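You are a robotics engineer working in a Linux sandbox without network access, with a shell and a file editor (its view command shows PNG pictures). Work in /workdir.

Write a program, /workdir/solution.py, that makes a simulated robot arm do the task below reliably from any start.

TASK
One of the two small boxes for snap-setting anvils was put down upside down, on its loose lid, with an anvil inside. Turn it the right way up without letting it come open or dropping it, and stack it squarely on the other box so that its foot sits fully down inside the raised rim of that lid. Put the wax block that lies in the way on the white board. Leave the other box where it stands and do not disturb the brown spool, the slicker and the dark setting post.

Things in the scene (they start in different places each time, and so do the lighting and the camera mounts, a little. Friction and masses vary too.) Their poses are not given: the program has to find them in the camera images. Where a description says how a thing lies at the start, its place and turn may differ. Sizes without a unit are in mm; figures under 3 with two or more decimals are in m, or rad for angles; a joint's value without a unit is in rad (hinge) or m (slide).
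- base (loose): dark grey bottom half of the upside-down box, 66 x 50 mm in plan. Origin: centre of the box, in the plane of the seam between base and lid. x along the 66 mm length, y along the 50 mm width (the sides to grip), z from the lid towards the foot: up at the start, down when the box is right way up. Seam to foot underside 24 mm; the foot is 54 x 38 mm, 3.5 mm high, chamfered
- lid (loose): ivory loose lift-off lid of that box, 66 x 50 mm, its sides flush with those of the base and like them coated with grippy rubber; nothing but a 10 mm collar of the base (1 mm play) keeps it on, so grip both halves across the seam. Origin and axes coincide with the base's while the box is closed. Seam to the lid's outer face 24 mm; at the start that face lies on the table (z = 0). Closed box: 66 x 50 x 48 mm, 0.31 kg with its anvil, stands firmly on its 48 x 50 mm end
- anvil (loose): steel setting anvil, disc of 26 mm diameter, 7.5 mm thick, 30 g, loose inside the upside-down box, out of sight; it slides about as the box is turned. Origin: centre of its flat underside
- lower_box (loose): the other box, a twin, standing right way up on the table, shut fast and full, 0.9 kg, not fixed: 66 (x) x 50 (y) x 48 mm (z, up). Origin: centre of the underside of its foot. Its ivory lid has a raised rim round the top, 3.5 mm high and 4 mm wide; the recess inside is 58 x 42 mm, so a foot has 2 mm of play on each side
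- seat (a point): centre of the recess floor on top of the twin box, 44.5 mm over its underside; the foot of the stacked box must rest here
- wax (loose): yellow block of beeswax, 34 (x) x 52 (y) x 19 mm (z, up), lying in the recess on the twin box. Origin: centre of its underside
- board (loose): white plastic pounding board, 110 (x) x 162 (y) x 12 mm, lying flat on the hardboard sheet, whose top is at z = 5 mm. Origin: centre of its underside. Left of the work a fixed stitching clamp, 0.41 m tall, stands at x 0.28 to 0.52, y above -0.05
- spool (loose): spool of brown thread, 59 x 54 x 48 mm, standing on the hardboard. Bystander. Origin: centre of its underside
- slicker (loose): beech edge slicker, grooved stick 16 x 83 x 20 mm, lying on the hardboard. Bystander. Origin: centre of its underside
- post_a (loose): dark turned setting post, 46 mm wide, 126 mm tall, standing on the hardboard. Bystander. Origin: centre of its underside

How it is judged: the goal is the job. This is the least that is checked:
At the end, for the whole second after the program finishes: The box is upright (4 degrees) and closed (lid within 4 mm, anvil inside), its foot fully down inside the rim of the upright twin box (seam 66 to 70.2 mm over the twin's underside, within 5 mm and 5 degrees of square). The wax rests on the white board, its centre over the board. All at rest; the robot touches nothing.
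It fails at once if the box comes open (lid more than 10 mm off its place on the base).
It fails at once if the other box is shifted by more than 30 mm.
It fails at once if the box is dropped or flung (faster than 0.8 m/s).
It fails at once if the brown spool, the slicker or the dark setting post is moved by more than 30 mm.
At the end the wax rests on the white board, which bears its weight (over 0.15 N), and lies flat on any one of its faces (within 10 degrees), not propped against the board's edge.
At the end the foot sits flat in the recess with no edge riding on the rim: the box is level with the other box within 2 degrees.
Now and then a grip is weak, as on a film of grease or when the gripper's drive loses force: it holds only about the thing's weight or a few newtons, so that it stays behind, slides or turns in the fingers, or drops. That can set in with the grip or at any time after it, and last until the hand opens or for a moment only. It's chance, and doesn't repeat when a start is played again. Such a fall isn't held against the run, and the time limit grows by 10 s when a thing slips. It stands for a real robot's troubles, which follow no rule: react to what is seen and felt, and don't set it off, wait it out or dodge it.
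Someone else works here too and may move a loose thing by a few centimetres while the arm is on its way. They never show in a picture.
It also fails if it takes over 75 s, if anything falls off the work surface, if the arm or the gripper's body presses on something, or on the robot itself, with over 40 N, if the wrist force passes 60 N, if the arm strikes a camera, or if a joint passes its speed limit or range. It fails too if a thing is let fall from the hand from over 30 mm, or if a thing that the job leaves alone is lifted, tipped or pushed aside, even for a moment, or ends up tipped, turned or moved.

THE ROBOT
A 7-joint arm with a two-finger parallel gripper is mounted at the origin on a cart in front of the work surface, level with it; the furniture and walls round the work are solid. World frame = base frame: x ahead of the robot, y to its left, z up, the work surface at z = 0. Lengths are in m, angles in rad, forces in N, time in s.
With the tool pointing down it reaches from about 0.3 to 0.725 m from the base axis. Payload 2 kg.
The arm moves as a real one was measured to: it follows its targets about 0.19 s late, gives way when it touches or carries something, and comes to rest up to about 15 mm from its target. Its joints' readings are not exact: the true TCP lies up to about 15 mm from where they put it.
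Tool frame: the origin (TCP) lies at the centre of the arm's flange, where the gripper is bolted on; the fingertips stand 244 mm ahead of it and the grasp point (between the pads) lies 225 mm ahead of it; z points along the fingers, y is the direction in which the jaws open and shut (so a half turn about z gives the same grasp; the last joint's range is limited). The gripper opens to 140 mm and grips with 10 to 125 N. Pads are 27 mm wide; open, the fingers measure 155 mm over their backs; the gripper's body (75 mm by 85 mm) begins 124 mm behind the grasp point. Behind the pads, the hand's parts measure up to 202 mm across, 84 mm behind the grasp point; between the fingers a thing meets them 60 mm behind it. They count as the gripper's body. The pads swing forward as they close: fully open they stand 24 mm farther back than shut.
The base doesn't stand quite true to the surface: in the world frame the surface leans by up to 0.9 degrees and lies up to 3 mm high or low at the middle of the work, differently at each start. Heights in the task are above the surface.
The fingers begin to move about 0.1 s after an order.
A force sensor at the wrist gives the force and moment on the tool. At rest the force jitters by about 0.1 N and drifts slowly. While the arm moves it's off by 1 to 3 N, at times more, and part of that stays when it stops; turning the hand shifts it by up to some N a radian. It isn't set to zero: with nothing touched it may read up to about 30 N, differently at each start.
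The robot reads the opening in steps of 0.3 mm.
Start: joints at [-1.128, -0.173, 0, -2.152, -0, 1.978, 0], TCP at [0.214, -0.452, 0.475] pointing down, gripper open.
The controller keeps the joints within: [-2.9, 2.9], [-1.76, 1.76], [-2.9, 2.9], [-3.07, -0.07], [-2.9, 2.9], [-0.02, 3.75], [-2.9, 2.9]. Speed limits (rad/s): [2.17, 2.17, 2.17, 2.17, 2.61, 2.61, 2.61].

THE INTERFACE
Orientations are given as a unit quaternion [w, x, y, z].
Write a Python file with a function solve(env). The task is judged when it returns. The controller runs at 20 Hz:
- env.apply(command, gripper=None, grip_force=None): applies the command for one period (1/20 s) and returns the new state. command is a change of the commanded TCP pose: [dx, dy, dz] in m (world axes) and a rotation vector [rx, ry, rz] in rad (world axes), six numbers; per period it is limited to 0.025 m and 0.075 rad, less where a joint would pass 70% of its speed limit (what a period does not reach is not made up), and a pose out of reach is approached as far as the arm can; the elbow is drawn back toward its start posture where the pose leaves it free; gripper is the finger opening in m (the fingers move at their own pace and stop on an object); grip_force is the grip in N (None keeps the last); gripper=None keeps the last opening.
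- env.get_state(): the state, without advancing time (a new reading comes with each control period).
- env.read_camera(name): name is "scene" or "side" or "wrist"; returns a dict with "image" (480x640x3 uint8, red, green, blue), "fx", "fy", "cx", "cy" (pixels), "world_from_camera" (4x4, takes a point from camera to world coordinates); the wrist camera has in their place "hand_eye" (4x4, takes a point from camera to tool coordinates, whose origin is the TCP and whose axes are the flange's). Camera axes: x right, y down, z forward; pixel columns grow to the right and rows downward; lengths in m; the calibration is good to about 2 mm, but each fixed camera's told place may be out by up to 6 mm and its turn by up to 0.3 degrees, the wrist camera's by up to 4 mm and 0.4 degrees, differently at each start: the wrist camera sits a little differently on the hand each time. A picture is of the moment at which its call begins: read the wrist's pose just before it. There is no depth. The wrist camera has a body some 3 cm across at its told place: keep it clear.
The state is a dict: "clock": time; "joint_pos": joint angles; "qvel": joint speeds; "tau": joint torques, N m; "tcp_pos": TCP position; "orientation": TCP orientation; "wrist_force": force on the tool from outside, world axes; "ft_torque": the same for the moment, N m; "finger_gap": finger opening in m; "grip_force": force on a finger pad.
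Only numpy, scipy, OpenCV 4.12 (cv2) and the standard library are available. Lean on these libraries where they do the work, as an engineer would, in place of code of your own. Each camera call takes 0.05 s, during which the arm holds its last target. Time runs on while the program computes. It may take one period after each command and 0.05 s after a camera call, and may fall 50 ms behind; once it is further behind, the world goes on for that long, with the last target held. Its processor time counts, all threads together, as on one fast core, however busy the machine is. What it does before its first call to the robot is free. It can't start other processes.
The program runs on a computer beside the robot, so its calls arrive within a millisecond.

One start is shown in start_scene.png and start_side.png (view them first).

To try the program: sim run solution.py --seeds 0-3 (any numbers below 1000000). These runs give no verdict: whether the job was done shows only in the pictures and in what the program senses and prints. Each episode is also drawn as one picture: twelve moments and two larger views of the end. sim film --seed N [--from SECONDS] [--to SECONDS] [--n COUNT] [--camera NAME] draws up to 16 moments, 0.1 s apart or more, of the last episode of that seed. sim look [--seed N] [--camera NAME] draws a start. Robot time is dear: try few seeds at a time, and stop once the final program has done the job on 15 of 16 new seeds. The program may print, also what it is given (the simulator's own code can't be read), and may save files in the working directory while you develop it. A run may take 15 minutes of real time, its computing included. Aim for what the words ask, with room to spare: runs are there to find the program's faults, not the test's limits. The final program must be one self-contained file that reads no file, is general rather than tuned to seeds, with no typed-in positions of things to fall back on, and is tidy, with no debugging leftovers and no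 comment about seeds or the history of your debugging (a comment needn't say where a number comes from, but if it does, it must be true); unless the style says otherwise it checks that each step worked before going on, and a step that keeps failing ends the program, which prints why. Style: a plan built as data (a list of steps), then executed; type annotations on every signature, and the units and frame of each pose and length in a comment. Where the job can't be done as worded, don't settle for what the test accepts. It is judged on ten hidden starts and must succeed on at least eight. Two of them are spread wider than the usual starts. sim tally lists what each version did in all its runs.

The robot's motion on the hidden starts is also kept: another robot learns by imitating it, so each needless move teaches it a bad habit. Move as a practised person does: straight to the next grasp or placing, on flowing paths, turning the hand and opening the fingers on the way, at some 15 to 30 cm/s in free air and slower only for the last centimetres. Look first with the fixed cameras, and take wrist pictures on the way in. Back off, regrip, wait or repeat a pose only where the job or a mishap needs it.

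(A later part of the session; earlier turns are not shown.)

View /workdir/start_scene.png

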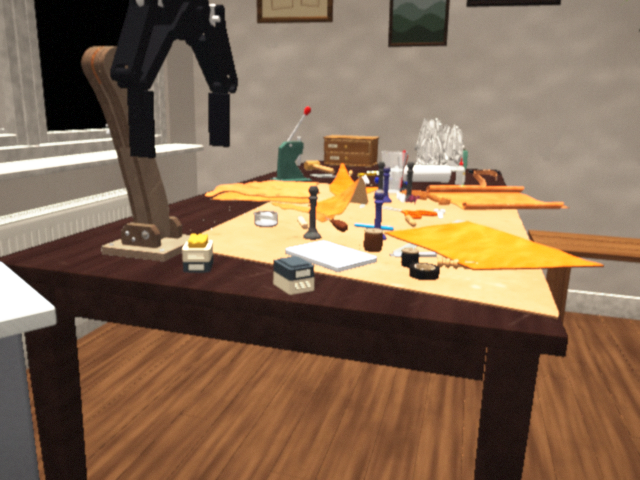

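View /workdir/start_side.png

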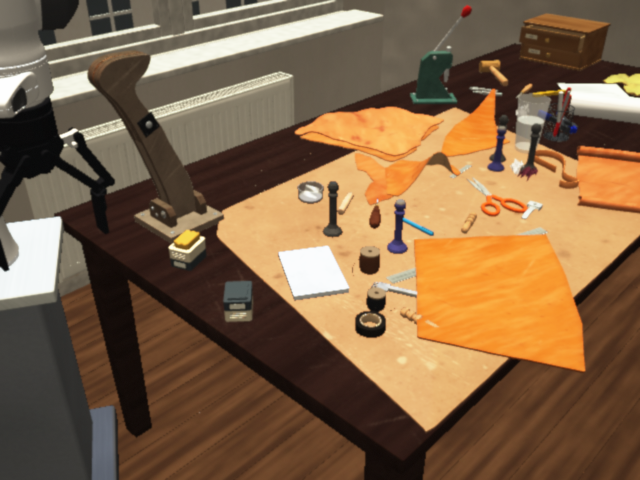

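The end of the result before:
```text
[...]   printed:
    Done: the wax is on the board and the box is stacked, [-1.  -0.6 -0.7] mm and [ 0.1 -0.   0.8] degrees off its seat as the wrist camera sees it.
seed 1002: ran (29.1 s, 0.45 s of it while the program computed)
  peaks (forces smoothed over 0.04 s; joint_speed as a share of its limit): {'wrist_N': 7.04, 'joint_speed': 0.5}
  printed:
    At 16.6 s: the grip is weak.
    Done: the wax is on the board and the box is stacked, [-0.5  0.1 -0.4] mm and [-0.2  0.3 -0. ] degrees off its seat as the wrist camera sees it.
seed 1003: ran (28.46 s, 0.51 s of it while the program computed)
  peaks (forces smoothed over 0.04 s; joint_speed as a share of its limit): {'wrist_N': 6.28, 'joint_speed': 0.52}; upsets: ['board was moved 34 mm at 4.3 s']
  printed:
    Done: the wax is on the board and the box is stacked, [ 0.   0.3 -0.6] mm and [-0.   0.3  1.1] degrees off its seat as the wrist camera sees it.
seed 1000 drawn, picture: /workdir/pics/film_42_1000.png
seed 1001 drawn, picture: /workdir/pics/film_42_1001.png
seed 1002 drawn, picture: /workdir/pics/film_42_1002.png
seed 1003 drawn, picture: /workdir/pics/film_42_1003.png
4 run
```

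```bash
cd /workdir; cat > es.py <<'E'
import cv2,numpy as np,sys,glob,os
S=[]
for n in sys.argv[1:]:
    f=max(glob.glob(f'pics/film_*_{n}.png'),key=os.path.getmtime);im=cv2.imread(f)
    a=cv2.resize(im[675+110:675+290,225:355],None,fx=2.5,fy=2.5,interpolation=cv2.INTER_CUBIC);b=cv2.resize(im[675+130:675+370,600+150:600+450],(562,450),interpolation=cv2.INTER_CUBIC)
    c=np.hstack([a,b]);cv2.putText(c,n,(5,25),0,.9,(0,255,0),2);S.append(c)
S+=[S[0]*0]*(len(S)%2);cv2.imwrite('m.png',np.vstack([np.hstack(S[i:i+2]) for i in range(0,len(S),2)]))
E
python3 es.py 1000 1001 1002 1003
```

View /workdir/m.png

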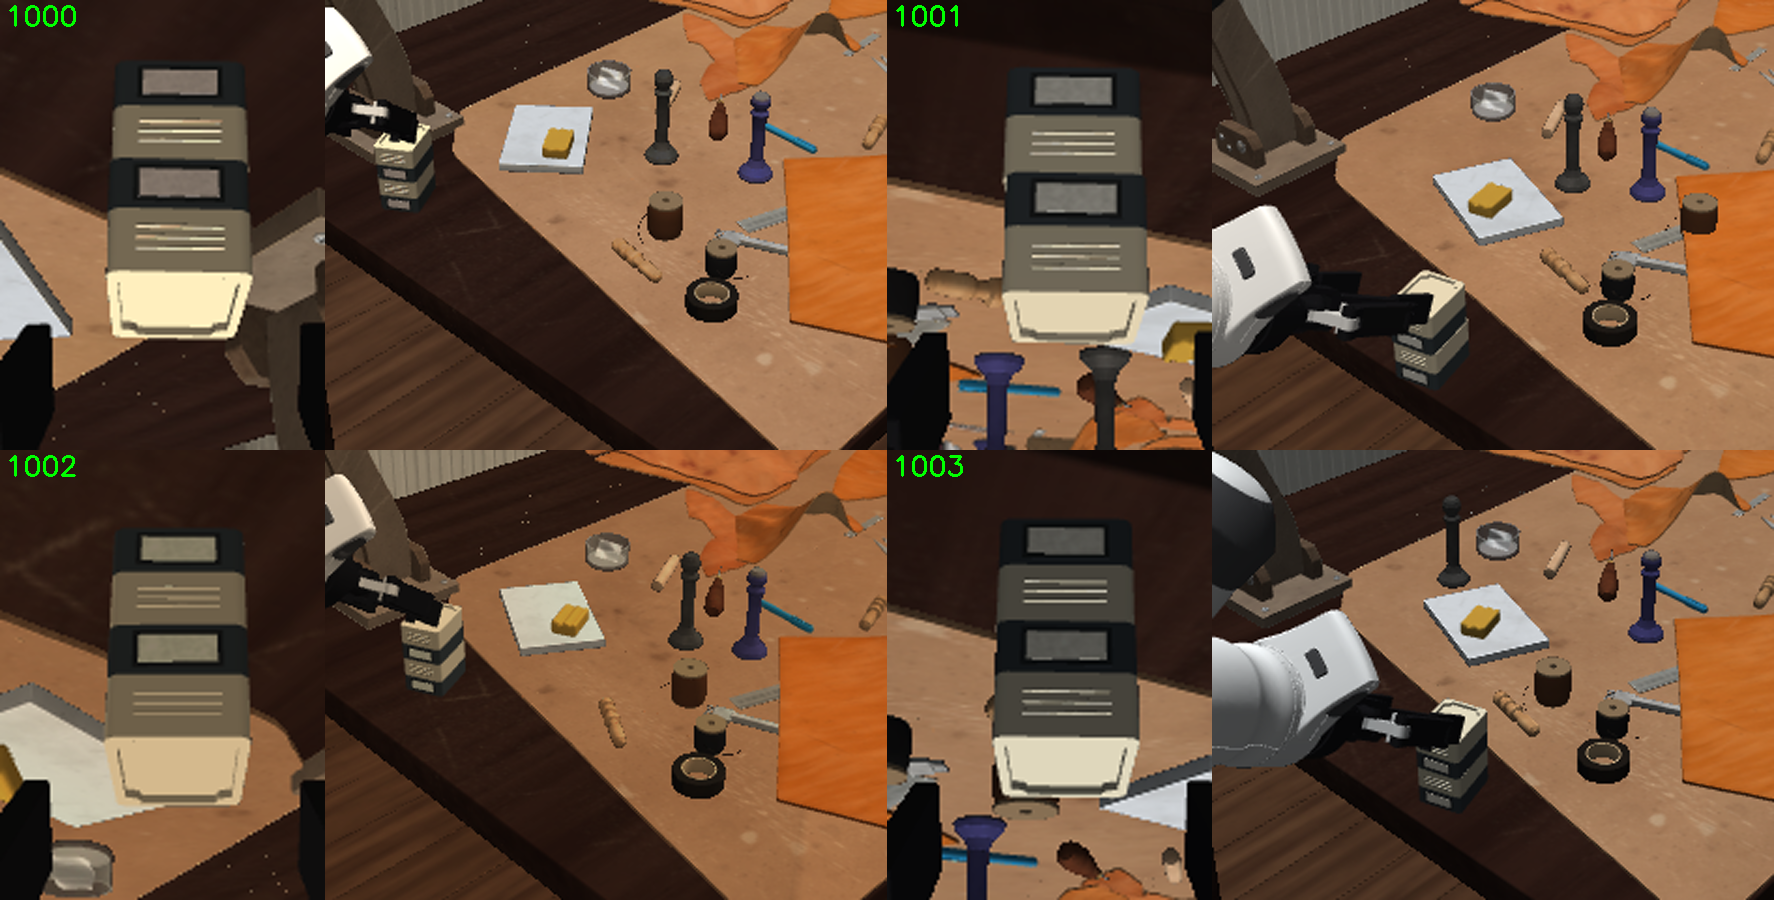

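```bash
cd /workdir; sim run solution.py --seeds 1004-1009 | grep -v drawn; python3 es.py 1004 1005 1006 1007 1008 1009
```

View /workdir/m.png

```text
seed 1004: ran (28.37 s, 0.42 s of it while the program computed)
  peaks (forces smoothed over 0.04 s; joint_speed as a share of its limit): {'wrist_N': 5.23, 'joint_speed': 0.54}; upsets: ['board was moved 32 mm at 4.3 s']
  printed:
    Done: the wax is on the board and the box is stacked, [-1.6 -0.9 -0.3] mm and [-0.   0.1  0.3] degrees off its seat as the wrist camera sees it.
seed 1005: ran (28.22 s, 0.57 s of it while the program computed)
  peaks (forces smoothed over 0.04 s; joint_speed as a share of its limit): {'wrist_N': 6.34, 'joint_speed': 0.5}
  printed:
    Done: the wax is on the board and the box is stacked, [-0.7 -0.6 -0.5] mm and [-0.1 -0.1  0.8] degrees off its seat as the wrist camera sees it.
seed 1006: ran (29.67 s, 0.47 s of it while the program computed)
  peaks (forces smoothed over 0.04 s; joint_speed as a share of its limit): {'wrist_N': 5.64, 'joint_speed': 0.53}; upsets: ['board was moved 27 mm at 3.9 s']
  printed:
    At 9.6 s: the grip is weak.
    Done: the wax is on the board and the box is stacked, [-1.5  0.6 -1.9] mm and [0.  0.8 0.7] degrees off its seat as the wrist camera sees it.
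seed 1007: ran (30.33 s, 0.43 s of it while the program computed)
  peaks (forces smoothed over 0.04 s; joint_speed as a share of its limit): {'wrist_N': 7.12, 'joint_speed': 0.51}; upsets: ['board was moved 19 mm at 2.4 s']
  printed:
    At 10.5 s: the grip is weak.
    Done: the wax is on the board and the box is stacked, [-0.2  0.3 -0.7] mm and [-0.1  0.4  1.2] degrees off its seat as the wrist camera sees it.
seed 1008: ran (27.57 s, 0.42 s of it while the program computed)
  peaks (forces smoothed over 0.04 s; joint_speed as a share of its limit): {'wrist_N': 4.94, 'joint_speed': 0.52}; upsets: ['board was moved 19 mm at 2.7 s']
  printed:
    Done: the wax is on the board and the box is stacked, [-0.8 -0.2 -1.2] mm and [-0.2  0.9  0.4] degrees off its seat as the wrist camera sees it.
seed 1009: ran (29.14 s, 0.39 s of it while the program computed)
  peaks (forces smoothed over 0.04 s; joint_speed as a share of its limit): {'wrist_N': 6.41, 'joint_speed': 0.5}; upsets: ['board was moved 32 mm at 4.1 s']
  printed:
    Done: the wax is on the board and the box is stacked, [-0.5 -0.9 -0.5] mm and [-0.2  0.5 -0.1] degrees off its seat as the wrist camera sees it.
6 run
```

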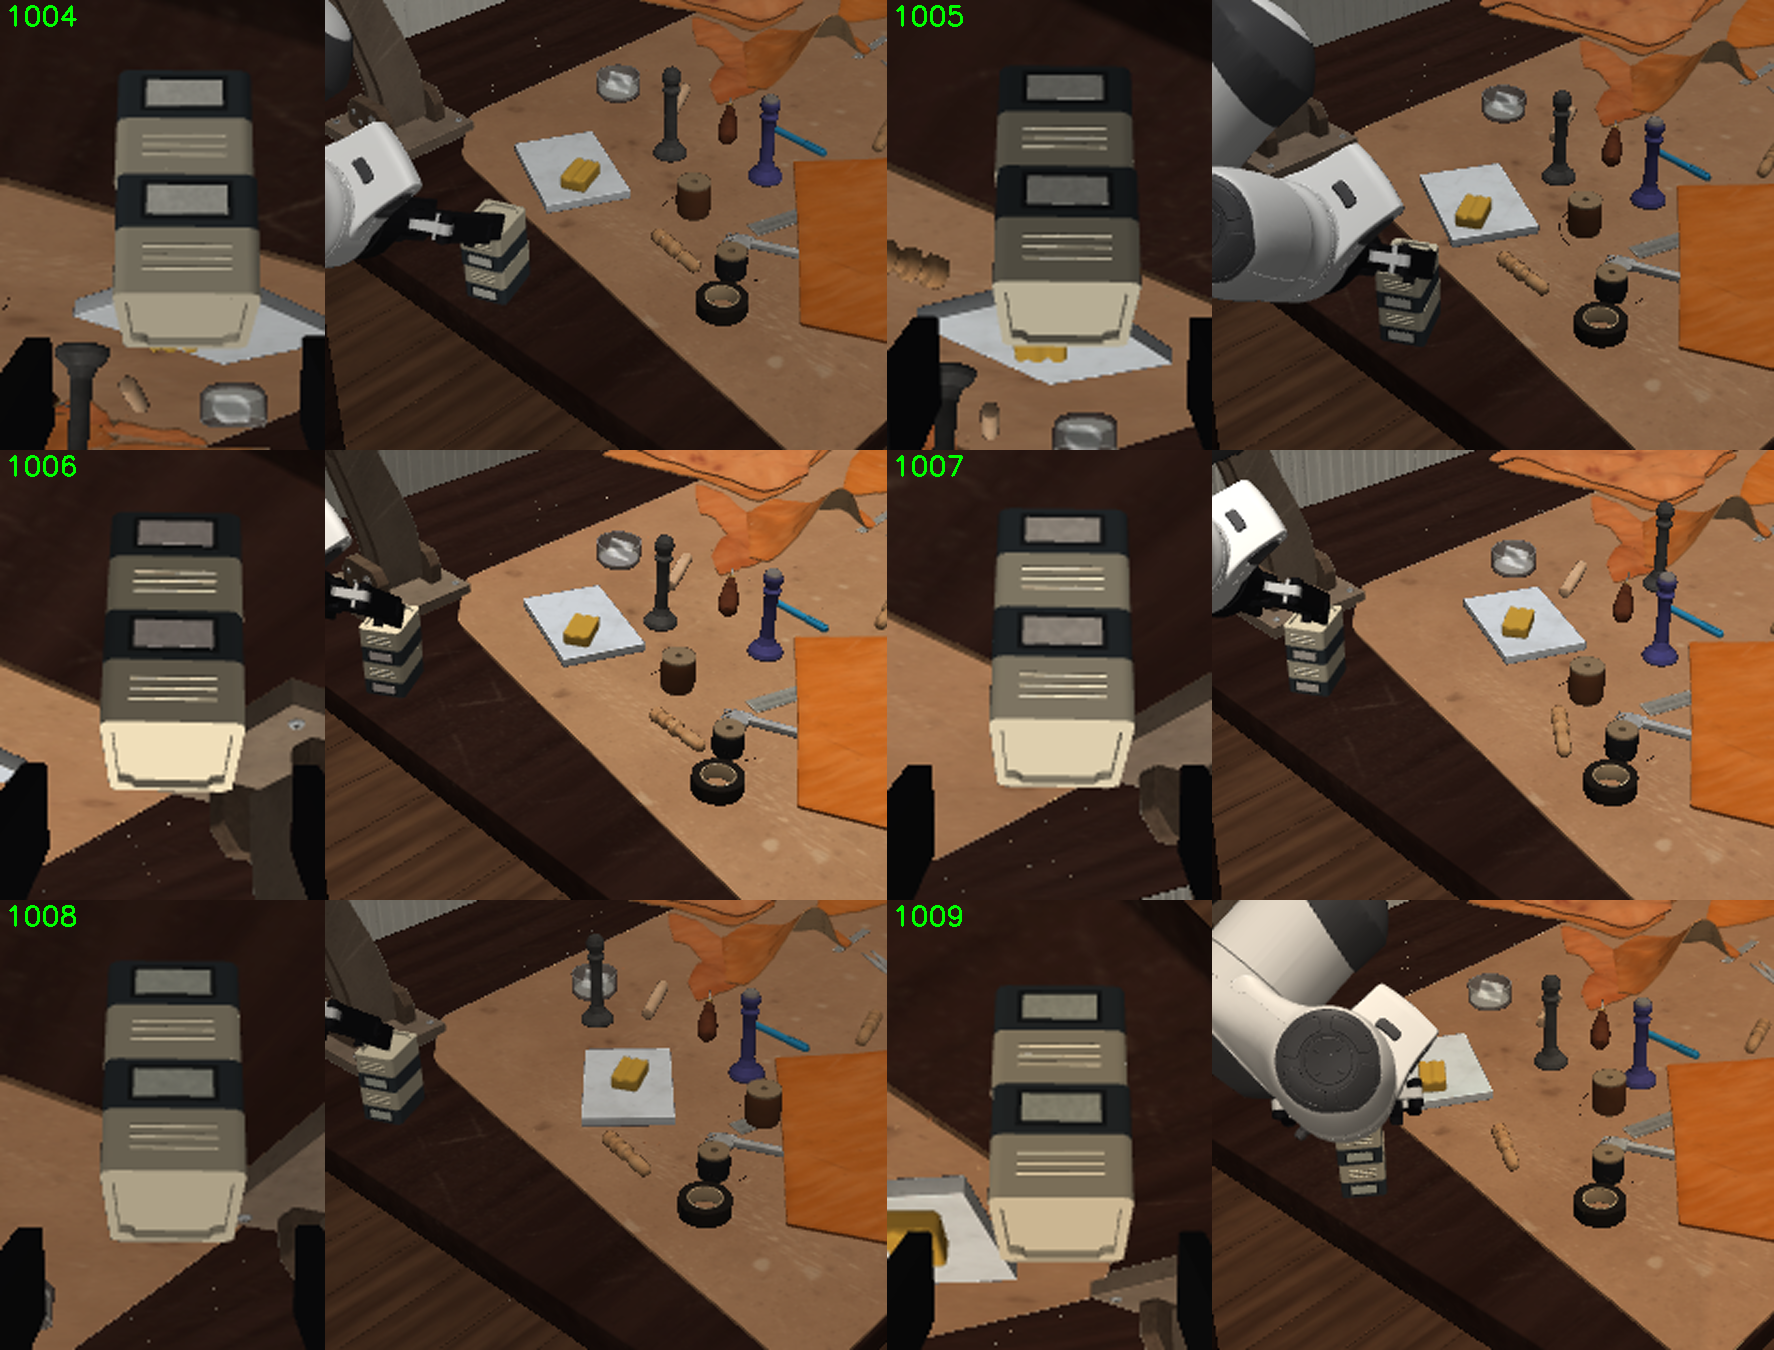

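```bash
cd /workdir; python3 - <<'E'
import pickle,numpy as np
for k in range(3,24):
    L=pickle.load(open(f'd/run{k}.pkl','rb'));T=L['tick'];g=np.array([t['gf'] for t in T]);gap=np.array([t['gap'] for t in T]);tt=np.array([t['t'] for t in T])
    on=[i for i in range(1,len(T)) if g[i]>1>=g[i-1] and gap[i]>.04]
    for i in on:
        s=' '.join('%3.0f/%.1f%s'%(g[j],gap[j]*1e3,'|' if tt[j+1]-tt[j]>.08 else '') for j in range(i,min(i+9,len(T)-1)));print(k,'%5.1f'%tt[i],s)
E
sim film --seed 1006 --from 9.0 --to 11.6 --n 12 --camera wrist
```

```text
3   9.8   4/49.6  99/45.8  99/45.8  99/45.8|  99/45.8  99/45.8  99/45.8  99/45.8  99/45.8
3  17.7  78/46.8  99/46.1  99/46.1  99/46.1|  99/46.1  99/46.1  99/46.1  99/46.1  99/46.1
4  11.8   5/49.6  99/45.8  99/45.8  99/45.8|  99/45.8  99/45.8  99/45.8  99/45.8  99/45.8
4  19.0  77/46.8  99/46.1 100/46.1 100/46.1|  60/47.7  43/48.3  41/48.3  41/48.3  40/48.3
4  20.8  81/47.1  99/46.5  99/46.5  99/46.5|  99/46.5  99/46.5  99/46.5  99/46.5  99/46.5
5   9.8   3/49.6  99/45.5  99/45.5  99/45.5|  99/45.5  99/45.5  99/45.5  99/45.5  99/45.5
5  19.6  80/47.1 100/46.1 100/46.1 101/46.1| 100/46.1 100/46.1 100/46.1 100/46.1 100/46.1
6  10.7   6/49.6  99/45.8  99/45.5  99/45.5|  99/45.5  99/45.5  99/45.5  99/45.5  99/45.5
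6  19.7  77/46.8  99/46.1 101/46.1 100/46.1| 100/46.1 100/46.1 100/46.1 100/46.1 100/46.1
6  23.7  20/49.0  99/45.8  99/45.8  99/45.8| 100/45.8 100/45.8 100/45.8 100/45.8 100/45.8
7   9.8   5/49.6  99/45.5  99/45.5  99/45.5|  99/45.5  99/45.5  99/45.5  99/45.5  99/45.5
7  19.8  76/46.8  99/46.1 100/46.1  99/46.1|  99/46.1  99/46.1  99/46.1  99/46.1  99/46.1
8   3.7   6/49.6  99/45.8  99/45.8  99/45.8|  99/45.8  99/45.8  99/45.8  99/45.8  99/45.8
8  11.3  72/46.8  99/45.5  99/45.5  99/45.5|  99/45.5  99/45.5  99/45.5  99/45.5  99/45.5
8  15.0  75/46.8  99/45.8  99/45.8  99/45.8|  99/45.8  99/45.8  99/45.8  99/45.8  99/45.8
8  18.4  76/46.8  99/45.8  99/45.8  99/45.8|  99/45.8  99/45.8  99/45.8  99/45.8  99/45.8
8  21.8  72/46.8  99/45.5  99/45.5  99/45.5|  99/45.5  99/45.5  99/45.5  99/45.5  99/45.5
8  25.1  76/46.8  99/45.8  99/45.8  99/45.8|  99/45.8  99/45.8  99/45.8  99/45.8  99/45.8
9  10.5   4/49.6  99/45.2  99/45.2  99/45.2|  99/45.2  99/45.2  99/45.2  99/45.2  99/45.2
9  19.8  71/46.8  99/45.5 100/45.5 100/45.5| 100/45.5 100/45.5 100/45.5  99/45.5  99/45.5
10  11.7   5/49.9  99/45.8  99/45.8  99/45.8|  99/45.8  99/45.8  99/45.8  99/45.8  99/45.8
10  22.2  74/46.8  99/45.8 100/45.8  99/45.8|  56/47.4  35/48.3  33/48.7  32/48.7  32/48.7
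10  24.6  74/46.8  99/45.8  99/45.8  99/45.8|  99/45.8  99/45.8  99/45.8  99/45.8  99/45.8
11   9.3   2/58.5   1/58.5   0/68.6   0/72.0   0/72.0   0/72.0|   0/72.0   0/72.0   0/72.0
11  13.3   5/49.6  99/45.2  99/45.2  99/45.2|  76/46.1  15/49.3  11/49.6  10/49.6  64/46.5
11  15.2  67/46.8  99/45.2  99/45.2  99/45.2|  99/45.2  99/45.2  99/45.2  99/45.2  99/45.2
11  21.9  73/46.8  99/45.8  99/45.8  99/45.8| 100/45.8 100/45.8  99/45.8  99/45.8  99/45.8
12   9.9   4/49.6  99/45.2  99/45.2  99/45.2|  99/45.2  99/45.2  99/45.2  99/45.2  99/45.2
12  16.6  71/46.8 100/45.5 100/45.5 100/45.5| 100/45.5 100/45.5 100/45.5 100/45.5 100/45.5
13  10.6   5/49.6  99/45.2  99/45.2  99/45.2|  99/45.2  99/45.2  99/45.2  99/45.2  99/45.2
13  20.4  71/46.8  99/45.5  99/45.5 100/45.5| 100/45.5 100/45.5 100/45.5 100/45.5 100/45.5
14   9.4   4/49.6  99/45.2  99/45.2  99/45.2|  99/45.2  99/45.2  99/45.2  99/45.2  99/45.2
14  18.8  69/46.8  99/45.2 100/45.2 100/45.2| 100/45.2 100/45.2 100/45.2  99/45.2  99/45.2
15  10.0   3/49.6  99/45.2  99/45.2  99/45.2|  99/45.2  99/45.2  99/45.2  99/45.2  99/45.2
15  19.4  73/46.8  99/45.8 100/45.8 100/45.8|  99/45.8  99/45.8  99/45.8 100/45.8  99/45.8
16  10.7   4/49.6  99/45.5  99/45.5  99/45.5|  99/45.5  99/45.5  99/45.5  99/45.5  99/45.5
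16  15.5  72/46.8  99/45.5  99/45.5  99/45.5|  99/45.5  99/45.5  99/45.5  99/45.5  99/45.5
16  25.3  71/46.8 100/45.5 100/45.5 100/45.5| 100/45.5 100/45.5 100/45.5 100/45.5 100/45.5
17  10.7   3/49.6  99/45.2  99/45.2  99/45.2|  99/45.2  99/45.2  99/45.2  99/45.2  99/45.2
17  17.9  72/46.8  99/45.5  99/45.5 100/45.5|  99/45.5  99/45.5  99/45.5  99/45.5  99/45.5
18  10.3   4/49.6  99/45.2  99/45.2  99/45.2|  99/45.2  99/45.2  99/45.2  99/45.2  99/45.2
18  16.6  73/46.8  99/45.8  99/45.8  99/45.8|  99/45.8  99/45.8  99/45.8  99/45.8  99/45.8
19  19.0   4/49.6  99/45.5  99/45.5  99/45.5|  99/45.5  99/45.5  99/45.5  99/45.5  99/45.5
19  28.5  68/46.8  99/45.2 101/45.2 100/45.2| 100/45.2 100/45.2 100/45.2 100/45.2 100/45.2
19  37.3   3/49.6  99/45.5  99/45.5  99/45.5|  99/45.5  99/45.5  99/45.5  99/45.5  99/45.5
20  10.1   4/49.6  99/45.2  99/45.2  99/45.2|  99/45.2  99/45.2  99/45.2  99/45.2  99/45.2
20  16.9  68/46.8  99/45.2  99/45.2 100/45.2| 100/45.2 100/45.2 100/45.2  99/45.2  99/45.2
21  10.1   5/49.6  99/45.5  99/45.5  99/45.5|  99/45.5  99/45.5  99/45.5  99/45.5  99/45.5
21  17.7  65/46.8 100/44.9 100/44.9 100/44.9| 100/44.9 100/44.9 100/44.9 100/44.9 100/44.9
22  10.0   3/49.6  99/45.2  99/45.2  99/45.2|  99/45.2  99/45.2  99/45.2  99/45.2  99/45.2
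22  17.6  79/46.8  99/46.1  99/46.1  99/46.1|  99/46.1  99/46.1  99/46.1  99/46.1  99/46.1
23  10.1   4/49.6  99/45.2  99/45.2  99/45.2|  99/45.2  99/45.2  99/45.2  99/45.2  99/45.2
23  17.6  77/46.8  99/46.1  99/46.1  99/46.1|  99/46.1  99/46.1  99/46.1  99/46.1  99/46.1
picture: /workdir/pics/part_11_1006.png
```

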